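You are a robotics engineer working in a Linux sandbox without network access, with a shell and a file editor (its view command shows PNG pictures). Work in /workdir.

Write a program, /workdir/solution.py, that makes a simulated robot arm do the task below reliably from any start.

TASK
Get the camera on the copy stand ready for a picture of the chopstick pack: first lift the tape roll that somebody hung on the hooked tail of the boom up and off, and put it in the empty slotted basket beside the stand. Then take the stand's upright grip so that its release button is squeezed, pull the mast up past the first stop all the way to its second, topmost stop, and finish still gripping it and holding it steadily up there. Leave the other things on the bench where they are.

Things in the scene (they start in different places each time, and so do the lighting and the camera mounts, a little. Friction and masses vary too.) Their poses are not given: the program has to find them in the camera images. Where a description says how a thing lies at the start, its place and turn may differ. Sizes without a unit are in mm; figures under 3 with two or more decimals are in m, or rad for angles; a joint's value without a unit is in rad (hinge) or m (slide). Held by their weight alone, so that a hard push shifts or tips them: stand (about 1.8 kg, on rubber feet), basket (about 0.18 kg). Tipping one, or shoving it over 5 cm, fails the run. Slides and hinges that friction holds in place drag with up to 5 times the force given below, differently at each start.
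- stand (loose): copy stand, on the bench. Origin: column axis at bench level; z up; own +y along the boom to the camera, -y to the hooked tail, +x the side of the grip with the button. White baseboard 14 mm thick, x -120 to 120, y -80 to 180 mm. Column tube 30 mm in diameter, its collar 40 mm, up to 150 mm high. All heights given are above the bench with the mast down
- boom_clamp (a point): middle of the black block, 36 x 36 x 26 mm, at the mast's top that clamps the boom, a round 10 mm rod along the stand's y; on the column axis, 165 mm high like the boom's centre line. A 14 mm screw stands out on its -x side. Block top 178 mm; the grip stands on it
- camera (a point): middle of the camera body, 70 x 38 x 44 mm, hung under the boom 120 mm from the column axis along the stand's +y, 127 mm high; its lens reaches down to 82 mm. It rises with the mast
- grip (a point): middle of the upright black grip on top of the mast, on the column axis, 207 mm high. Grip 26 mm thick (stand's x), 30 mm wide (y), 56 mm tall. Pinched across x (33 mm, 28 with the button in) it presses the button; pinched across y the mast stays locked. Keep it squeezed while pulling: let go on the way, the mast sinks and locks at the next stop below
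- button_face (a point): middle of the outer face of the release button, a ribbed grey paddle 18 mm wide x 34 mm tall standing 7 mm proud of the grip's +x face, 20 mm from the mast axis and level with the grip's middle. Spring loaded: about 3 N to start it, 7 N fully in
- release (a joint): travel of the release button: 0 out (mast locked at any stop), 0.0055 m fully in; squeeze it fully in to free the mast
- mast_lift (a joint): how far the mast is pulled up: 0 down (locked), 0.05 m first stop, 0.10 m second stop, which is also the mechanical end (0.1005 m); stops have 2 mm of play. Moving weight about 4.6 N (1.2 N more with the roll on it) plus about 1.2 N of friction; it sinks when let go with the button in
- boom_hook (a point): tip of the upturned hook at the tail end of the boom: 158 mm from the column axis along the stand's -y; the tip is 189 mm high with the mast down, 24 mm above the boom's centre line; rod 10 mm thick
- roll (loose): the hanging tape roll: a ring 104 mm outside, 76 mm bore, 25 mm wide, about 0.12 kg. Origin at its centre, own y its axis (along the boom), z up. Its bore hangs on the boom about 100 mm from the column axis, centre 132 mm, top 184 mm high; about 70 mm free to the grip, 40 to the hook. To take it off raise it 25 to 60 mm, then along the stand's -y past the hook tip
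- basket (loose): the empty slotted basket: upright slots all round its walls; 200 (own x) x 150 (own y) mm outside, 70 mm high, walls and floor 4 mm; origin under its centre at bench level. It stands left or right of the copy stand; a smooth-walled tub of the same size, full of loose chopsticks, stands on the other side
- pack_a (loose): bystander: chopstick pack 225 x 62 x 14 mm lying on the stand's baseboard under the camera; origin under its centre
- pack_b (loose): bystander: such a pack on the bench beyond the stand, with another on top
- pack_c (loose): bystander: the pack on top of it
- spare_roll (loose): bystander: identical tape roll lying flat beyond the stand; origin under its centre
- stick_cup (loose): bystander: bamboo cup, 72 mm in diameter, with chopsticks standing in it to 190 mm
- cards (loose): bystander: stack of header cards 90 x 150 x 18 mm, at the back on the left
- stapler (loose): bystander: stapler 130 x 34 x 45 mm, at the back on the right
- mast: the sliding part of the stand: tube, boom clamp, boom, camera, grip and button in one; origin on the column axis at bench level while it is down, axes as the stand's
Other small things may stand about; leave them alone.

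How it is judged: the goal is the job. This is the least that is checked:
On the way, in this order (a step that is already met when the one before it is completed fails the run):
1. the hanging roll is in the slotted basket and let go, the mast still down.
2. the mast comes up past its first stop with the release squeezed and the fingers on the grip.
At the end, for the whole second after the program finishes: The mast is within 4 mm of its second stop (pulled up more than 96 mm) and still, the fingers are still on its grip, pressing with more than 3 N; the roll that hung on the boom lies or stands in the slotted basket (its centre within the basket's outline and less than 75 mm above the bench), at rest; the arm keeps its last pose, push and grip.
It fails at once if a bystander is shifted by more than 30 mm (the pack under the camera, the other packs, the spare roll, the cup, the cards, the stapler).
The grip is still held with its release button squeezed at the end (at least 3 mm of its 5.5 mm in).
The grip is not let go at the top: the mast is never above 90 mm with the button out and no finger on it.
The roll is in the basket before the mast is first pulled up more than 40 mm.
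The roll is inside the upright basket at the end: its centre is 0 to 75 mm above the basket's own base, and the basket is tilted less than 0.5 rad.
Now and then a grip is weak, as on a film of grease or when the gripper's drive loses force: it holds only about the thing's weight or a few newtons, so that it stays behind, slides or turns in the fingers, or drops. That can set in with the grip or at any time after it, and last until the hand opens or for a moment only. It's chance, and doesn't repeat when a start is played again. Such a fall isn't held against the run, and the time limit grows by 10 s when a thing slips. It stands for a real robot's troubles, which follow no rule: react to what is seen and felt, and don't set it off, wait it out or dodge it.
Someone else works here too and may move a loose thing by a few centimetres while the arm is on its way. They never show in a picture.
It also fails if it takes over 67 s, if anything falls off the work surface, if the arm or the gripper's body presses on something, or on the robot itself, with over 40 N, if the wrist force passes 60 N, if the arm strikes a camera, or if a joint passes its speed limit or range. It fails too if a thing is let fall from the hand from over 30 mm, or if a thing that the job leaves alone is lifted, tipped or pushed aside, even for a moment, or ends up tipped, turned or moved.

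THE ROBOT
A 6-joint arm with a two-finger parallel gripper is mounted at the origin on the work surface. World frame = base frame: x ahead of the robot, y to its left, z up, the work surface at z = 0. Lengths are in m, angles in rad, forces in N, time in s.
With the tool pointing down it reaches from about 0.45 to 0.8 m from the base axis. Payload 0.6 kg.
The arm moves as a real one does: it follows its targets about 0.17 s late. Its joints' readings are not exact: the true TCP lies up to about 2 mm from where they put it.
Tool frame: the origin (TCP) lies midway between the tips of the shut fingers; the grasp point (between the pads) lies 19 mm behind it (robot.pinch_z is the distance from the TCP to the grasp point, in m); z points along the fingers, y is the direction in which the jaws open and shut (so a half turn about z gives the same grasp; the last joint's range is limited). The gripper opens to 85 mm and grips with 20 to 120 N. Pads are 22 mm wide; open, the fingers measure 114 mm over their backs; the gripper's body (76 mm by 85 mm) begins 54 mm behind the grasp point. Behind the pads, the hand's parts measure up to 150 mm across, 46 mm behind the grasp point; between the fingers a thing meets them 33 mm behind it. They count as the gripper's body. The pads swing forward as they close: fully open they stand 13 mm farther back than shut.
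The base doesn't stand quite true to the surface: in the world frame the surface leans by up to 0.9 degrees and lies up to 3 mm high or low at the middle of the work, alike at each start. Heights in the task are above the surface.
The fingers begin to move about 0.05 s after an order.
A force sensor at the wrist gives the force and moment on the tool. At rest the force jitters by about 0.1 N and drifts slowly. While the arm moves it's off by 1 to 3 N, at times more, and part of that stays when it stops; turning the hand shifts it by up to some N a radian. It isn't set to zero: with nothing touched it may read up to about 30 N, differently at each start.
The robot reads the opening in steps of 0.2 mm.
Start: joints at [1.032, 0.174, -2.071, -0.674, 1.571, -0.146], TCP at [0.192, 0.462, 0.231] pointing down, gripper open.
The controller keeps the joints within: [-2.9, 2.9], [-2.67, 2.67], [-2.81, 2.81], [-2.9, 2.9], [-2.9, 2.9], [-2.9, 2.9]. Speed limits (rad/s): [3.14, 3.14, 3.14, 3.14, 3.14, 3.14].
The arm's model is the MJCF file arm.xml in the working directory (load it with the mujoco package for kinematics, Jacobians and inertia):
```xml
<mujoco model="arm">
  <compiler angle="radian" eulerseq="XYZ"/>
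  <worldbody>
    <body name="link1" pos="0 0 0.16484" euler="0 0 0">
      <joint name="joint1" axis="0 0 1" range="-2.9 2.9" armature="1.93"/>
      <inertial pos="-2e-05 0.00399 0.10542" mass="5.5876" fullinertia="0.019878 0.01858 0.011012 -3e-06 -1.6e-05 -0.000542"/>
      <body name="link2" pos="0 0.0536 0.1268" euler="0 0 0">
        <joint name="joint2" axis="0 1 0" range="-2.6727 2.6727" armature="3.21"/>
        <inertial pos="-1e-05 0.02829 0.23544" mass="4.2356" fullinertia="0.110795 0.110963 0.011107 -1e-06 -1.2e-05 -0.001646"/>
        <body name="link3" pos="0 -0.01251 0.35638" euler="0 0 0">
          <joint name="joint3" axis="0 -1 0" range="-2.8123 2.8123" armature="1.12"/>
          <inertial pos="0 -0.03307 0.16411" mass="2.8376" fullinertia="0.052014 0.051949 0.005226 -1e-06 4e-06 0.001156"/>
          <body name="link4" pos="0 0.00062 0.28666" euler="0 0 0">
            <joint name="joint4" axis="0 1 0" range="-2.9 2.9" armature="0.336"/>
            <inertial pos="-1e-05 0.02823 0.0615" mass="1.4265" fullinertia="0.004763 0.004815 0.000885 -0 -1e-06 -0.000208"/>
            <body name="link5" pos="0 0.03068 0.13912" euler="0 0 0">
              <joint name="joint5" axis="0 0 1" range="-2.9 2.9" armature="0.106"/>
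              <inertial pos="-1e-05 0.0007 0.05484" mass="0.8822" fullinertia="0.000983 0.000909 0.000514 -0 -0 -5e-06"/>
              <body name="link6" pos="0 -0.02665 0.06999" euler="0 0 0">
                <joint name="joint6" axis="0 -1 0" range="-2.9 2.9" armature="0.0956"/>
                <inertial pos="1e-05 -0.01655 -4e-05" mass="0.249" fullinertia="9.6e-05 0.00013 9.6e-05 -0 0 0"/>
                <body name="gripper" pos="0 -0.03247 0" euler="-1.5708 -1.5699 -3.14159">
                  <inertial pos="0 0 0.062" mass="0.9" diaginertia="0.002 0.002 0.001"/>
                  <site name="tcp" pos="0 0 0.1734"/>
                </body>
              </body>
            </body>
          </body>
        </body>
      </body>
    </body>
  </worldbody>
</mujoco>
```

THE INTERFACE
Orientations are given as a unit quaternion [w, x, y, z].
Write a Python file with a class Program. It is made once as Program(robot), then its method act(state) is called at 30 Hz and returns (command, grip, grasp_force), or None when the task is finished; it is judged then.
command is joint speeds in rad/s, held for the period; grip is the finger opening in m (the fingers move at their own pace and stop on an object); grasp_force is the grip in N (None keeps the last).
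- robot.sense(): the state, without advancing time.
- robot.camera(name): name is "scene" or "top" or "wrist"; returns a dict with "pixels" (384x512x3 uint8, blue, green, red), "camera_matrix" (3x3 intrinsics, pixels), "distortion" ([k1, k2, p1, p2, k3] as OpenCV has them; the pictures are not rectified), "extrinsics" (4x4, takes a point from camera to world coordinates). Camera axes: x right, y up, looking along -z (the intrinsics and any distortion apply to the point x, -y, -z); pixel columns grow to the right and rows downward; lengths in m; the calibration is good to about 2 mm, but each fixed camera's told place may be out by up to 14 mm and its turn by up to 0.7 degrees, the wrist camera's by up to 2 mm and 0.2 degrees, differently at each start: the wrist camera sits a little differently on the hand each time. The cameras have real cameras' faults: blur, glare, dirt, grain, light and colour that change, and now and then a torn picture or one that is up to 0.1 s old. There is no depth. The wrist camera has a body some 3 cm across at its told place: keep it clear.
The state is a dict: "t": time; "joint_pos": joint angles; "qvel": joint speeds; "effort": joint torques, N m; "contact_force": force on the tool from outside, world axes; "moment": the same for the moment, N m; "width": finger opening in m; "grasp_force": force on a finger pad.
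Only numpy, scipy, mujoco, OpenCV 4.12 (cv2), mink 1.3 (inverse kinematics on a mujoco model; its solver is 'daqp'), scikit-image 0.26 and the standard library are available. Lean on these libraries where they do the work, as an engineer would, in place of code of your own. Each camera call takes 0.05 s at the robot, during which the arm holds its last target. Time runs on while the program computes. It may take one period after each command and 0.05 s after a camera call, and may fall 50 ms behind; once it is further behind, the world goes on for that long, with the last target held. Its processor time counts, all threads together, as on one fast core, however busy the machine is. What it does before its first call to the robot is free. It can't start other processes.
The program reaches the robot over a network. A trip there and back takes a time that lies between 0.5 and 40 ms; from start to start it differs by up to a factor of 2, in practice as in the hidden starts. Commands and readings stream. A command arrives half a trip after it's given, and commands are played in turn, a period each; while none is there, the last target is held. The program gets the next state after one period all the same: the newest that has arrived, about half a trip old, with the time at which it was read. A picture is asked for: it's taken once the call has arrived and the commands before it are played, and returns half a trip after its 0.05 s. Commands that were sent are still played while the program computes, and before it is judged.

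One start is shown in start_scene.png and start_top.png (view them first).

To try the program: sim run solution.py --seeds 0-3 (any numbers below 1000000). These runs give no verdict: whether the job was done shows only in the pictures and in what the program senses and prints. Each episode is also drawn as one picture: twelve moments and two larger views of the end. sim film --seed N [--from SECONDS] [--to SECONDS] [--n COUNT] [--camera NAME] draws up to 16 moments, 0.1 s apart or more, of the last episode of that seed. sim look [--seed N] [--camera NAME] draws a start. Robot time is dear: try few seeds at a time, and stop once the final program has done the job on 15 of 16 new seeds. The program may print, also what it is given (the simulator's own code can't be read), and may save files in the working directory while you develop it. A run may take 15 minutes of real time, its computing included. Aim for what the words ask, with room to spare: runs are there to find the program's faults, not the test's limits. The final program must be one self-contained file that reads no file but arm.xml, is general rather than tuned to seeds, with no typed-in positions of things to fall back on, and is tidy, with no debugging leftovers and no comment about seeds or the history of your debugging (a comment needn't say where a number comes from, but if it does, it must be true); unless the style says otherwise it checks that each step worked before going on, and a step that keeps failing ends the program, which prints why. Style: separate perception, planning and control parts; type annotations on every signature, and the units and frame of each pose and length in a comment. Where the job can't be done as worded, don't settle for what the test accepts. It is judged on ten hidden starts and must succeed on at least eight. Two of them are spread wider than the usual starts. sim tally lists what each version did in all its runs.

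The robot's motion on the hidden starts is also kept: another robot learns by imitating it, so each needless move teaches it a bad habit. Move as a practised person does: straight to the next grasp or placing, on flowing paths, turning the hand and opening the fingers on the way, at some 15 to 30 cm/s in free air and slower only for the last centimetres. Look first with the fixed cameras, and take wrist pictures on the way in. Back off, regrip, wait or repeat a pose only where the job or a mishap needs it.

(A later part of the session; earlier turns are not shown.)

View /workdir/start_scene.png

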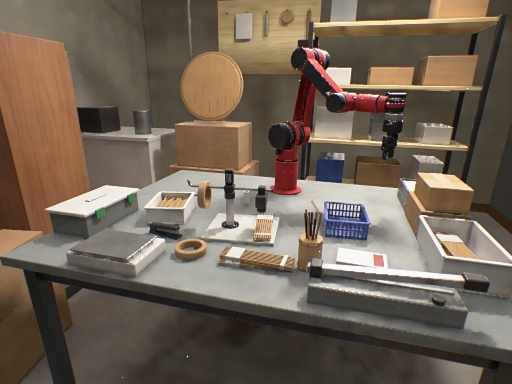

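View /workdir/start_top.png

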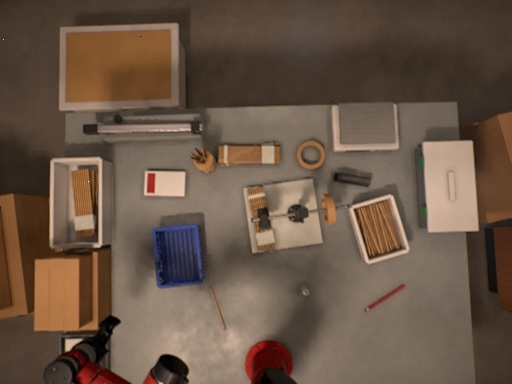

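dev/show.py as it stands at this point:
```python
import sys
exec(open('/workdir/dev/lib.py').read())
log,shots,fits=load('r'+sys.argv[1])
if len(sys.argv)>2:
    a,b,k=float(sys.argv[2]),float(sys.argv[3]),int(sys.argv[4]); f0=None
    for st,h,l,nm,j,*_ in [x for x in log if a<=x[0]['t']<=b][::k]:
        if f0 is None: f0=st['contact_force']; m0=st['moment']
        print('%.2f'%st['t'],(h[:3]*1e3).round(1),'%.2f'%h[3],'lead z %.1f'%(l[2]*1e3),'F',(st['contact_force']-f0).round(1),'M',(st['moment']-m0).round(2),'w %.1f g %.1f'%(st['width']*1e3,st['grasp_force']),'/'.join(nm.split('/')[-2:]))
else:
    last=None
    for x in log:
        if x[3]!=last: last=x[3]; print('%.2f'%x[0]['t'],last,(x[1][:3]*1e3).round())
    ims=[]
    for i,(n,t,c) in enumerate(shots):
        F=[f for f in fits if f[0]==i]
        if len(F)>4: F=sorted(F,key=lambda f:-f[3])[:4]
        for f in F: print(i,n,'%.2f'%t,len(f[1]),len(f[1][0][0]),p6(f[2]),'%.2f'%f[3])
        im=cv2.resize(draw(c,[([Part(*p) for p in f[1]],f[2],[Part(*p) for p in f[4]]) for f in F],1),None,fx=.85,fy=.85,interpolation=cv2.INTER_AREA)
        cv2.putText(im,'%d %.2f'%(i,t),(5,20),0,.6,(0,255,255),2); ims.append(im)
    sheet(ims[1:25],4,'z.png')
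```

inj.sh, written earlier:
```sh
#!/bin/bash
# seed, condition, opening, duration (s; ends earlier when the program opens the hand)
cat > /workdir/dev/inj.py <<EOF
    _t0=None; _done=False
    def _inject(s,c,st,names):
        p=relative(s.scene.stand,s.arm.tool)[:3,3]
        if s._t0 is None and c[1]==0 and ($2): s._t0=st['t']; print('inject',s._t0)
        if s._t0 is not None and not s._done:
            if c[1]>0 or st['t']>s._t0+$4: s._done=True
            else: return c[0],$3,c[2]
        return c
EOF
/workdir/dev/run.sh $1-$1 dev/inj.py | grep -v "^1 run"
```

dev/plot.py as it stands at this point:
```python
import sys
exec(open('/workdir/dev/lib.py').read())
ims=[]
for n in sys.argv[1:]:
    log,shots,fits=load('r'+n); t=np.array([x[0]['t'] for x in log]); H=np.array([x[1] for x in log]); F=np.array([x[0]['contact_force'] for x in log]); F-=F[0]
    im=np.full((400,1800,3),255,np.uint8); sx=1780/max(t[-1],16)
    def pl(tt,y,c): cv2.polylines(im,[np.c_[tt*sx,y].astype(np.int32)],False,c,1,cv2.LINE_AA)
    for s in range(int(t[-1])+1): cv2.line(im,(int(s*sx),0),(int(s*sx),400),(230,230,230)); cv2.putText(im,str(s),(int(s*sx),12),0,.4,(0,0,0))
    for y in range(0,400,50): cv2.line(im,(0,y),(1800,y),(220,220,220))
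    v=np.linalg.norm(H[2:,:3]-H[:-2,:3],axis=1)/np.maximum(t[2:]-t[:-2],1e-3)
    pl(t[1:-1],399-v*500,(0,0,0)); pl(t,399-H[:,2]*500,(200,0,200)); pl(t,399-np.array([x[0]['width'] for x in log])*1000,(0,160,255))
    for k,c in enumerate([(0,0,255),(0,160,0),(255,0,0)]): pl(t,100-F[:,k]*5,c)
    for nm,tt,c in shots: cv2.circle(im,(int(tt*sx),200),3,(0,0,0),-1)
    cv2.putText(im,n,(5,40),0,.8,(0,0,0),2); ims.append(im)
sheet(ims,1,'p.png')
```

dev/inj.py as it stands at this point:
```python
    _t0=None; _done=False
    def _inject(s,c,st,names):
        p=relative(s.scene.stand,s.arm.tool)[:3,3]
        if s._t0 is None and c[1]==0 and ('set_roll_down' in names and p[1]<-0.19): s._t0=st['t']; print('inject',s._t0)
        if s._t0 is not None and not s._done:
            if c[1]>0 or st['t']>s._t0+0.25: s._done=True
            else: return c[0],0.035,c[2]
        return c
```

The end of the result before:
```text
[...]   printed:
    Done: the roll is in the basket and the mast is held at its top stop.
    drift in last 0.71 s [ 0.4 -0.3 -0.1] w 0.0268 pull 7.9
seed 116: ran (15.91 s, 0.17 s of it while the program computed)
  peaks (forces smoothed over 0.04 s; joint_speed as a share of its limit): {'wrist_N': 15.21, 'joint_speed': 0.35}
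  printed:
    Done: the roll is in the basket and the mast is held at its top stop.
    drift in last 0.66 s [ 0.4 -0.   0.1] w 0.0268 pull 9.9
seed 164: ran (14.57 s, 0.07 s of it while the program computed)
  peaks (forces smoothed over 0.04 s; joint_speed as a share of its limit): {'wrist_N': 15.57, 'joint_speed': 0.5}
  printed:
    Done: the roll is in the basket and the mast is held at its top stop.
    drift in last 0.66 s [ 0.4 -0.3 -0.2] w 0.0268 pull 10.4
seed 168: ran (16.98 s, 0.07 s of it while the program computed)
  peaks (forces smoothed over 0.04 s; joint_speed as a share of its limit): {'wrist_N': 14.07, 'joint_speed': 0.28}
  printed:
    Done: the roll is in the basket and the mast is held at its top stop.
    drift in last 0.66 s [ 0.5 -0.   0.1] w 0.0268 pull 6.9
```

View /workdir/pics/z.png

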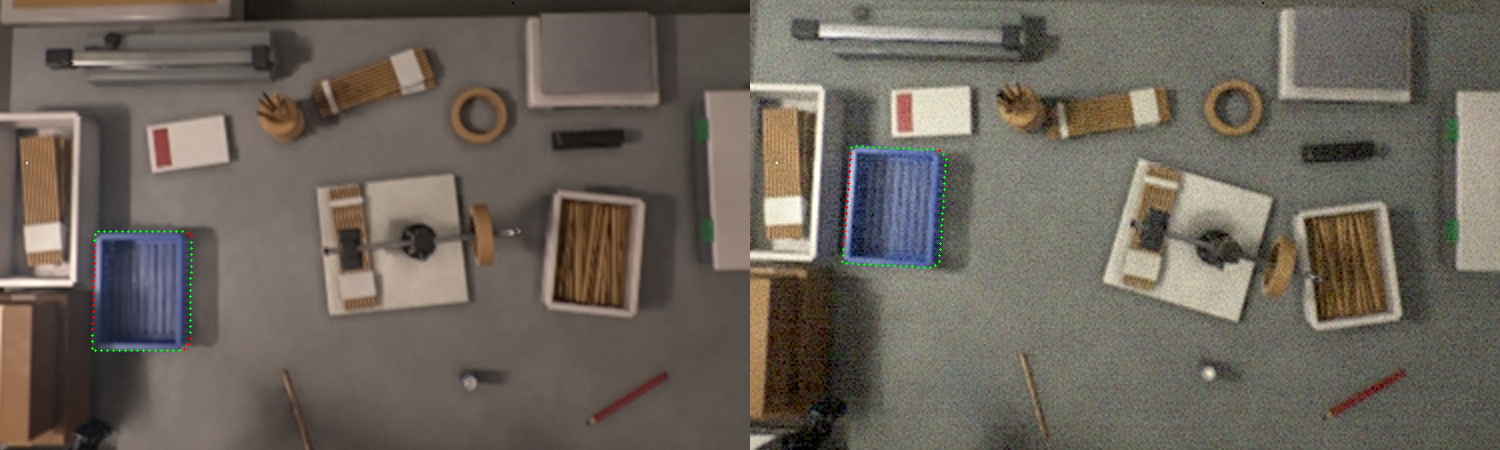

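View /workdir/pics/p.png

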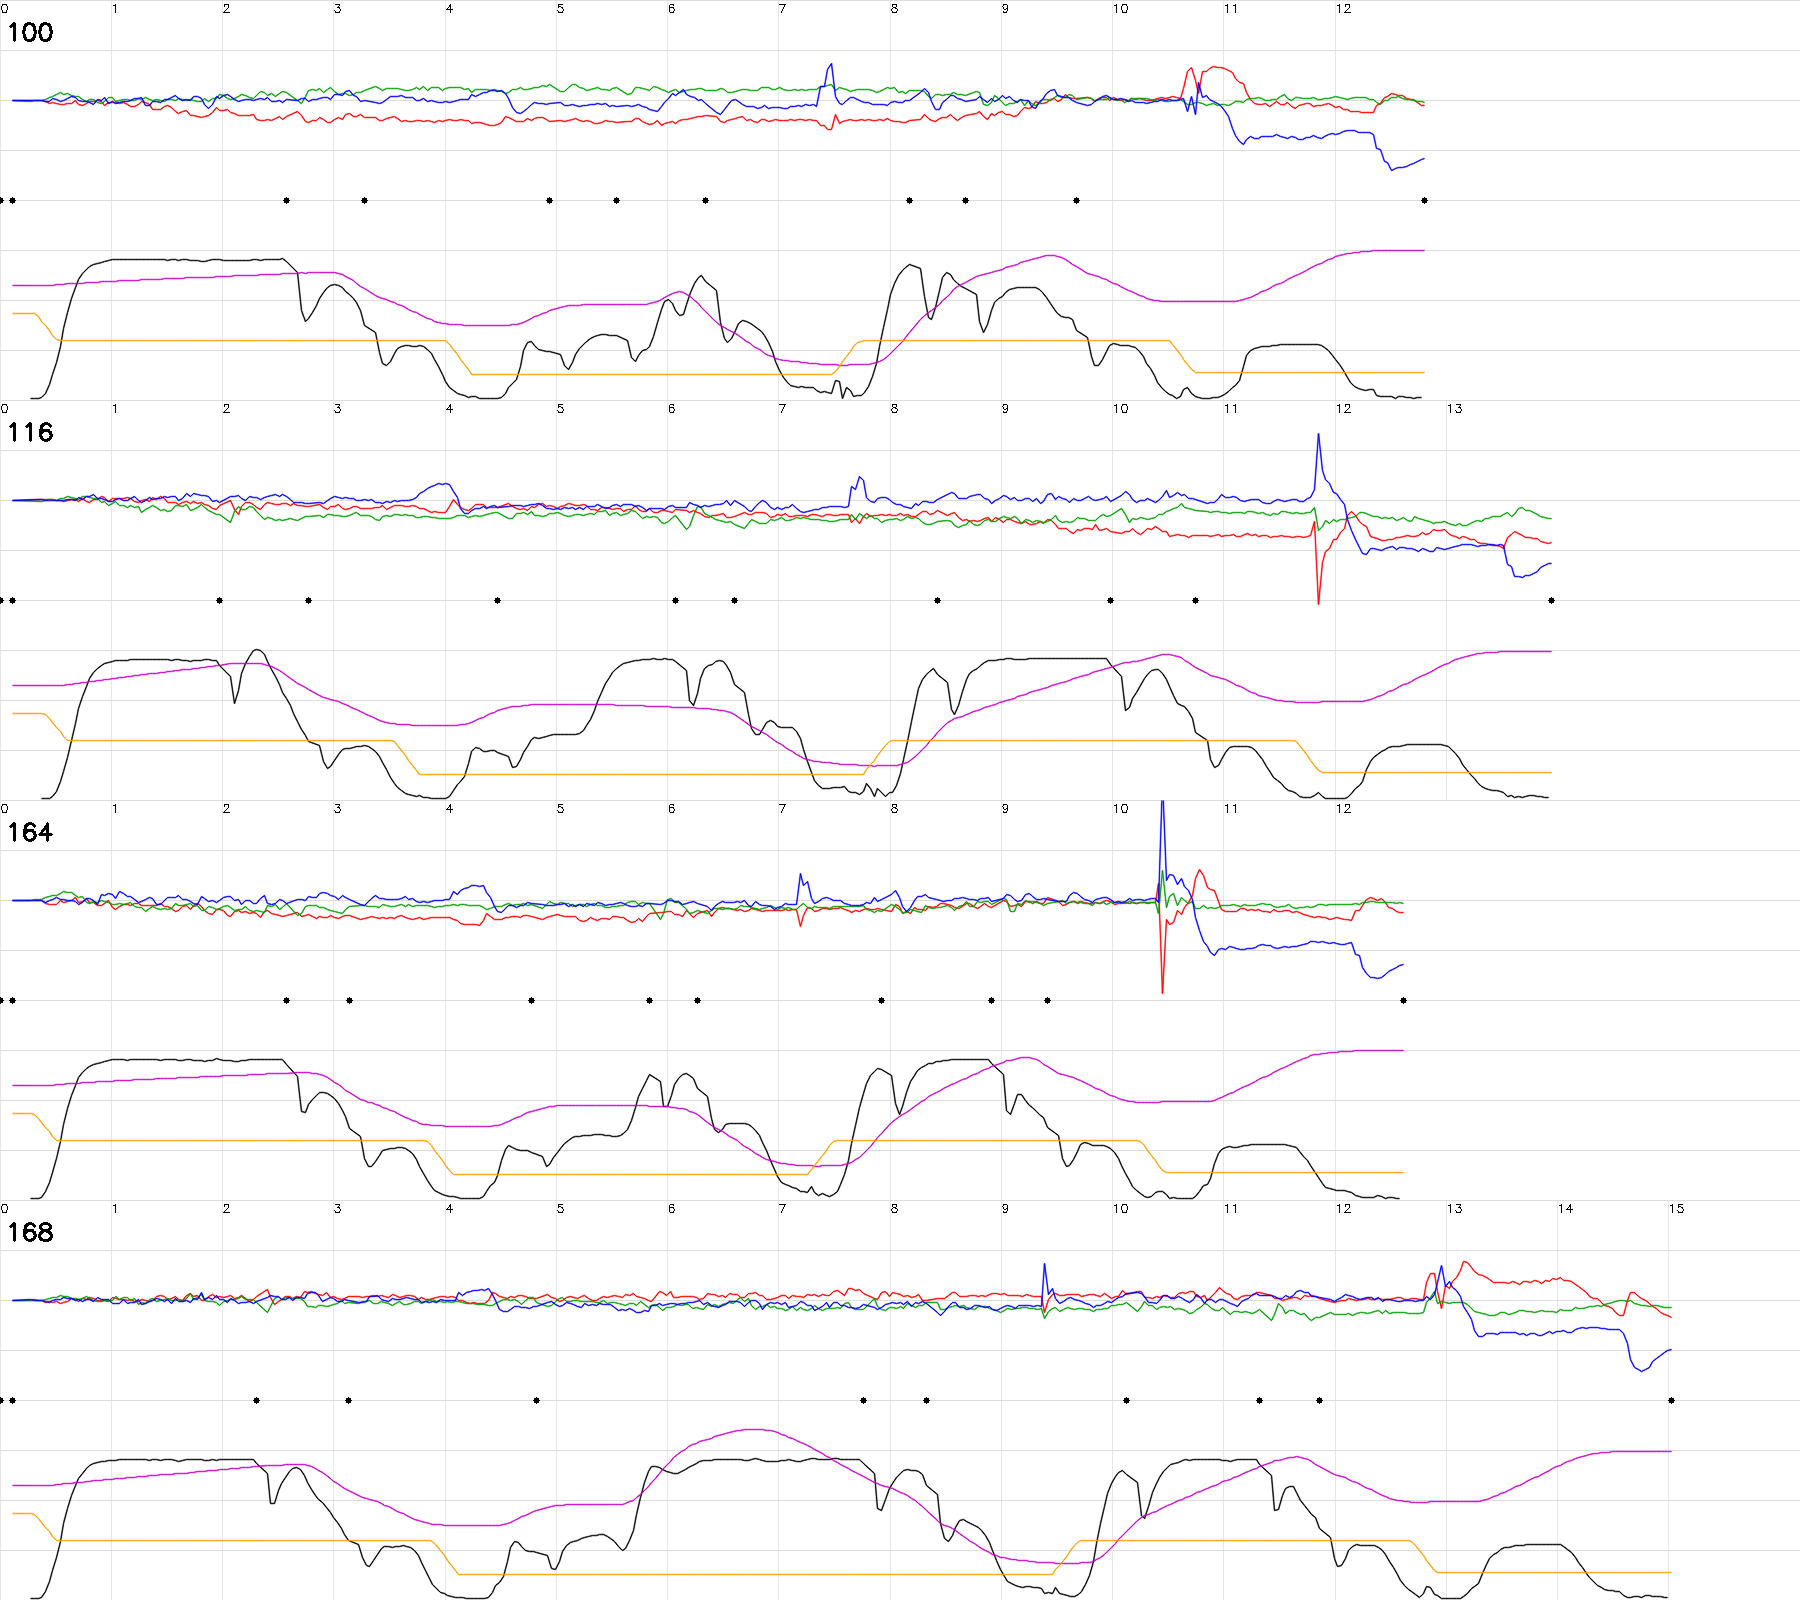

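```bash
cd /workdir; cat > dev/verify.py <<'E'
import sys
exec(open('/workdir/dev/lib.py').read())
m=mujoco.MjModel.from_xml_path('arm.xml'); ims=[]
for n in sys.argv[1:]:
    log,shots,fits=load('r'+n); L=log[-1]; S,B,R=L[6:9]
    tops=[c for _,_,c in shots[-11:-2]]; P=[]
    for c in tops:
        v=View(c); f=fit_outline(v,ROLL,R,(.04,.04,.1),(.01,.01,.001,.01,.001,.05)); P.append(np.r_[f.pose[:2,3]*1e3,f.support])
    P=np.array(P); b=fit_outline(v,BASKET,B,(.04,.04,.1),RESTING,placed(ROLL,f.pose))
    a=Arm(m,log[0][0]); first={x[0]:x[2] for x in shots[:3]}; sc=Scene(lambda k:first[k],a.tool); sc.first_stand=[x for x in log if x[5] is not None][0][6]; sc.stand=S
    last={x[0]:x[2] for x in shots[-3:]}; sc.camera=lambda k:last[k]; w,h=sc.wrist_view(.027); sc.see_mast_lift(w,h)
    base=fit_outline(w,STAND_BASE,S,(.02,.02,.07),LEANING,h+sc.mast_parts())
    z=[x[1][2] for x in log if 'pull_to' in x[3]]
    print(n,'roll in basket xy',(relative(b.pose,f.pose)[:2,3]*1e3).round(),'sup %.2f'%P[:,2].min(),'jitter',P[:,:2].std(0).round(2),'| lift cam %.0f travel %.1f'%(sc.lift*1e3,(z[-1]-z[0])*1e3 if z else 0),'| base moved',((base.pose-sc.first_stand)[:3,3]*1e3).round(1),'w %.1f pad %.0f'%(L[0]['width']*1e3,L[0]['grasp_force']))
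    u,vv=View(last['scene']).project(S[:3,3]).astype(int)
    im=np.hstack([first['top']['pixels'][90:330,100:430],last['top']['pixels'][90:330,100:430],cv2.resize(last['scene']['pixels'][vv-105:vv+15,u-60:u+60],None,fx=2,fy=2)]); cv2.putText(im,n,(5,230),0,.7,(0,255,255),2); ims.append(im)
sheet(ims,2,'v.png')
E
python dev/verify.py 100 116 164 168
dev/inj.sh 162 "'set_roll_down' in names and p[1]<-0.192" 0.035 0.25
dev/inj.sh 14 "'set_roll_down' in names and p[1]<-0.19" 0.035 0.25
dev/inj.sh 15 "'pull_to_top_stop' in names and p[2]>.200" 0.036 0.25
dev/inj.sh 17 "'pull_to_top_stop' in names and p[2]>.283" 0.0325 9; python dev/plot.py 162 14 15 17;  python dev/show.py 162 | grep -v wrist
```

View /workdir/pics/z.png

View /workdir/pics/p.png

```text
100 roll in basket xy [ 15. -17.] sup 0.72 jitter [0.44 0.7 ] | lift cam 100 travel 101.1 | base moved [-1.8 -3.4 -0.9] w 26.8 pad 32
116 roll in basket xy [2. 0.] sup 0.85 jitter [0.1  0.02] | lift cam 100 travel 101.1 | base moved [ 1.9 -3.7 -1. ] w 26.8 pad 32
164 roll in basket xy [-0.  0.] sup 0.92 jitter [0.04 0.02] | lift cam 100 travel 102.1 | base moved [-2.3 -2.9  0.9] w 26.8 pad 32
168 roll in basket xy [ 3. -2.] sup 0.81 jitter [0.03 0.01] | lift cam 100 travel 100.8 | base moved [-2.4 -2.1 -0.5] w 26.8 pad 32
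seed 162: ran (30.91 s, 8.38 s of it while the program computed)
  peaks (forces smoothed over 0.04 s; joint_speed as a share of its limit): {'wrist_N': 3.45, 'joint_speed': 0.29}
  printed:
    inject 6.1417
    At 6.7 s the roll slipped out of the fingers; trying again.
    At 13.9 s the roll is nowhere to be seen; trying again.
    At 21.4 s the roll is nowhere to be seen; trying again.
    Giving up: the roll is nowhere to be seen.
    drift in last 1.43 s [-3.5 -0.5  0.1] w 0.0580 pull -0.6
seed 162 drawn, picture: /workdir/pics/film_36_162.png
seed 14: ran (15.77 s, 0.52 s of it while the program computed)
  peaks (forces smoothed over 0.04 s; joint_speed as a share of its limit): {'wrist_N': 16.03, 'joint_speed': 0.55}
  printed:
    inject 6.075
    At 6.6 s the roll slipped out of the fingers; trying again.
    Done: the roll is in the basket and the mast is held at its top stop.
    drift in last 0.67 s [ 0.4 -0.4 -0.1] w 0.0268 pull 10.8
seed 14 drawn, picture: /workdir/pics/film_37_14.png
seed 15: ran (18.62 s, 0.12 s of it while the program computed)
  peaks (forces smoothed over 0.04 s; joint_speed as a share of its limit): {'wrist_N': 13.74, 'joint_speed': 0.29}
  printed:
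    inject 10.9333
    At 11.0 s the fingers lost their squeeze on the button; trying again.
    Done: the roll is in the basket and the mast is held at its top stop.
    drift in last 0.73 s [ 0.2 -0.   0.1] w 0.0264 pull 12.5
seed 15 drawn, picture: /workdir/pics/film_38_15.png
seed 17: ran (19.01 s, 0.12 s of it while the program computed)
  peaks (forces smoothed over 0.04 s; joint_speed as a share of its limit): {'wrist_N': 12.39, 'joint_speed': 0.22}
  printed:
    inject 12.35
    At 12.4 s the fingers lost their squeeze on the button; trying again.
    Done: the roll is in the basket and the mast is held at its top stop.
    drift in last 0.66 s [ 0.1 -0.   0. ] w 0.0266 pull 9.9
seed 17 drawn, picture: /workdir/pics/film_39_17.png
0.12 persist/stow_roll/unhook_roll/approach/watchful_tick [189. 457. 226.]
3.51 persist/stow_roll/unhook_roll/grip_roll/finish_path/watchful_tick [ 434. -233.  217.]
4.17 persist/stow_roll/unhook_roll/grip_roll/close_fingers [ 435. -232.  153.]
4.58 persist/stow_roll/unhook_roll/watchful_tick [ 437. -233.  147.]
5.78 persist/stow_roll/set_roll_down/approach/watchful_tick [ 421. -287.  188.]
6.67 persist/recover_roll/open_fingers [ 418. -277.  314.]
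7.01 persist/recover_roll/wait [ 421. -250.  324.]
7.51 persist/recover_roll/finish_path/watchful_tick [ 421. -249.  324.]
13.88 persist/recover_roll/wait [ 252. -417.  320.]
15.46 persist/recover_roll/finish_path/watchful_tick [ 251. -421.  320.]
21.39 persist/recover_roll/wait [  21. -487.  320.]
22.69 persist/recover_roll/finish_path/watchful_tick [  18. -489.  320.]
28.10  [-215. -438.  320.]
2 top 0.12 13 4 [ 477.  -142.6   -0.6   -0.    -0.   -14.6] 0.97
2 top 0.12 1 72 [ 451.2 -241.   131.2   -0.1   -0.1  -15.3] 0.93
2 top 0.12 1 72 [ 451.2 -241.   131.2   -0.1   -0.1  -15.3] 0.93
2 top 0.12 1 48 [718.1 215.5  -0.1  -0.   -0.   -0. ] 0.88
7 top 7.88 1 72 [ 510.1 -436.4   32.5  -44.2   25.5 -122.5] 0.78
7 top 7.88 1 72 [ 325.7 -371.1   50.    -9.9   12.4   39.3] 0.73
7 top 7.88 1 72 [ 511.4 -430.6   50.2   18.9  -19.2   35.9] 0.72
7 top 7.88 1 72 [ 507.2 -428.9   49.7    0.   -28.4   -1.5] 0.72
9 top 10.54 1 72 [ 509.5 -429.3   48.5   -2.1  -28.9    0. ] 0.80
9 top 10.54 1 72 [ 509.1 -435.    33.5  -44.7   25.9 -122. ] 0.77
9 top 10.54 1 72 [ 510.1 -427.2   51.9   21.5  -22.5   37.1] 0.77
9 top 10.54 1 72 [172.5 598.6  50.1   1.4   0.6 113.9] 0.77
11 top 13.88 1 72 [ 508.  -435.7   34.7   10.9   51.7  169.6] 0.81
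11 top 13.88 1 72 [ 507.8 -436.2   32.4   -0.3  -55.4   -0.9] 0.79
11 top 13.88 1 72 [ 508.3 -429.6   48.    -4.1  -28.4   -3.2] 0.78
11 top 13.88 1 72 [ 507.3 -443.5    8.4   -0.4  -56.5    0.4] 0.76
13 top 15.49 1 72 [ 506.3 -444.8    6.4   -0.2  -55.8    0.2] 0.78
13 top 15.49 1 72 [ 507.7 -436.    35.    -3.8   52.9 -175.5] 0.77
13 top 15.49 1 72 [ 507.6 -437.7   30.3    3.6  -56.     3.3] 0.77
13 top 15.49 1 72 [ 508.  -430.2   48.7   -4.1  -28.6   -5. ] 0.76
15 top 18.08 1 72 [ 434.1 -324.5   51.8    8.     1.7   99.6] 0.82
15 top 18.08 1 72 [ 438.2 -351.4   52.5    5.6    0.8   94.9] 0.79
15 top 18.08 1 72 [ 309.4 -298.    48.7   17.3   17.5  134.8] 0.78
15 top 18.08 1 72 [ 506.5 -442.9    8.7    0.   -56.1   -0. ] 0.77
17 top 21.39 1 72 [ 507.4 -437.5   30.2    3.6  -56.1    3.3] 0.77
17 top 21.39 1 72 [181.2 573.2  51.2  -7.4  -5.6 126.6] 0.76
17 top 21.39 1 72 [ 508.3 -430.2   48.7   -4.1  -28.5   -3.4] 0.76
17 top 21.39 1 72 [ 507.6 -436.7   33.6   -0.1   52.8 -178.9] 0.76
19 top 22.73 1 72 [ 508.9 -430.    49.5   -4.1  -27.9   -2.5] 0.81
19 top 22.73 1 72 [ 508.2 -436.9   34.4   -0.1   52.7 -179.3] 0.80
19 top 22.73 1 72 [ 507.3 -444.8    7.6   -0.3  -55.7    0.3] 0.80
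19 top 22.73 1 72 [ 508.  -437.4   31.     3.8  -55.3    3.8] 0.78
21 top 24.85 1 72 [ 508.  -430.2   48.    -4.1  -29.    -6.5] 0.83
21 top 24.85 1 72 [ 508.9 -436.2   31.7  -46.7   22.9 -118.8] 0.80
21 top 24.85 1 72 [ 506.7 -445.1    5.6   -0.6  -55.8    0.6] 0.80
21 top 24.85 1 72 [ 507.9 -436.2   34.1    3.7   52.9  175.9] 0.79
23 top 28.10 1 72 [ 473.7 -337.8   51.6    7.3    0.2   85.6] 0.75
23 top 28.10 1 72 [ 508.8 -435.    32.7  -45.2   26.2 -121.6] 0.73
23 top 28.10 1 72 [ 508.5 -435.5   34.5   11.    52.5  169.5] 0.72
23 top 28.10 1 72 [ 508.  -434.9   32.    -4.   -53.8   -5.5] 0.71
```

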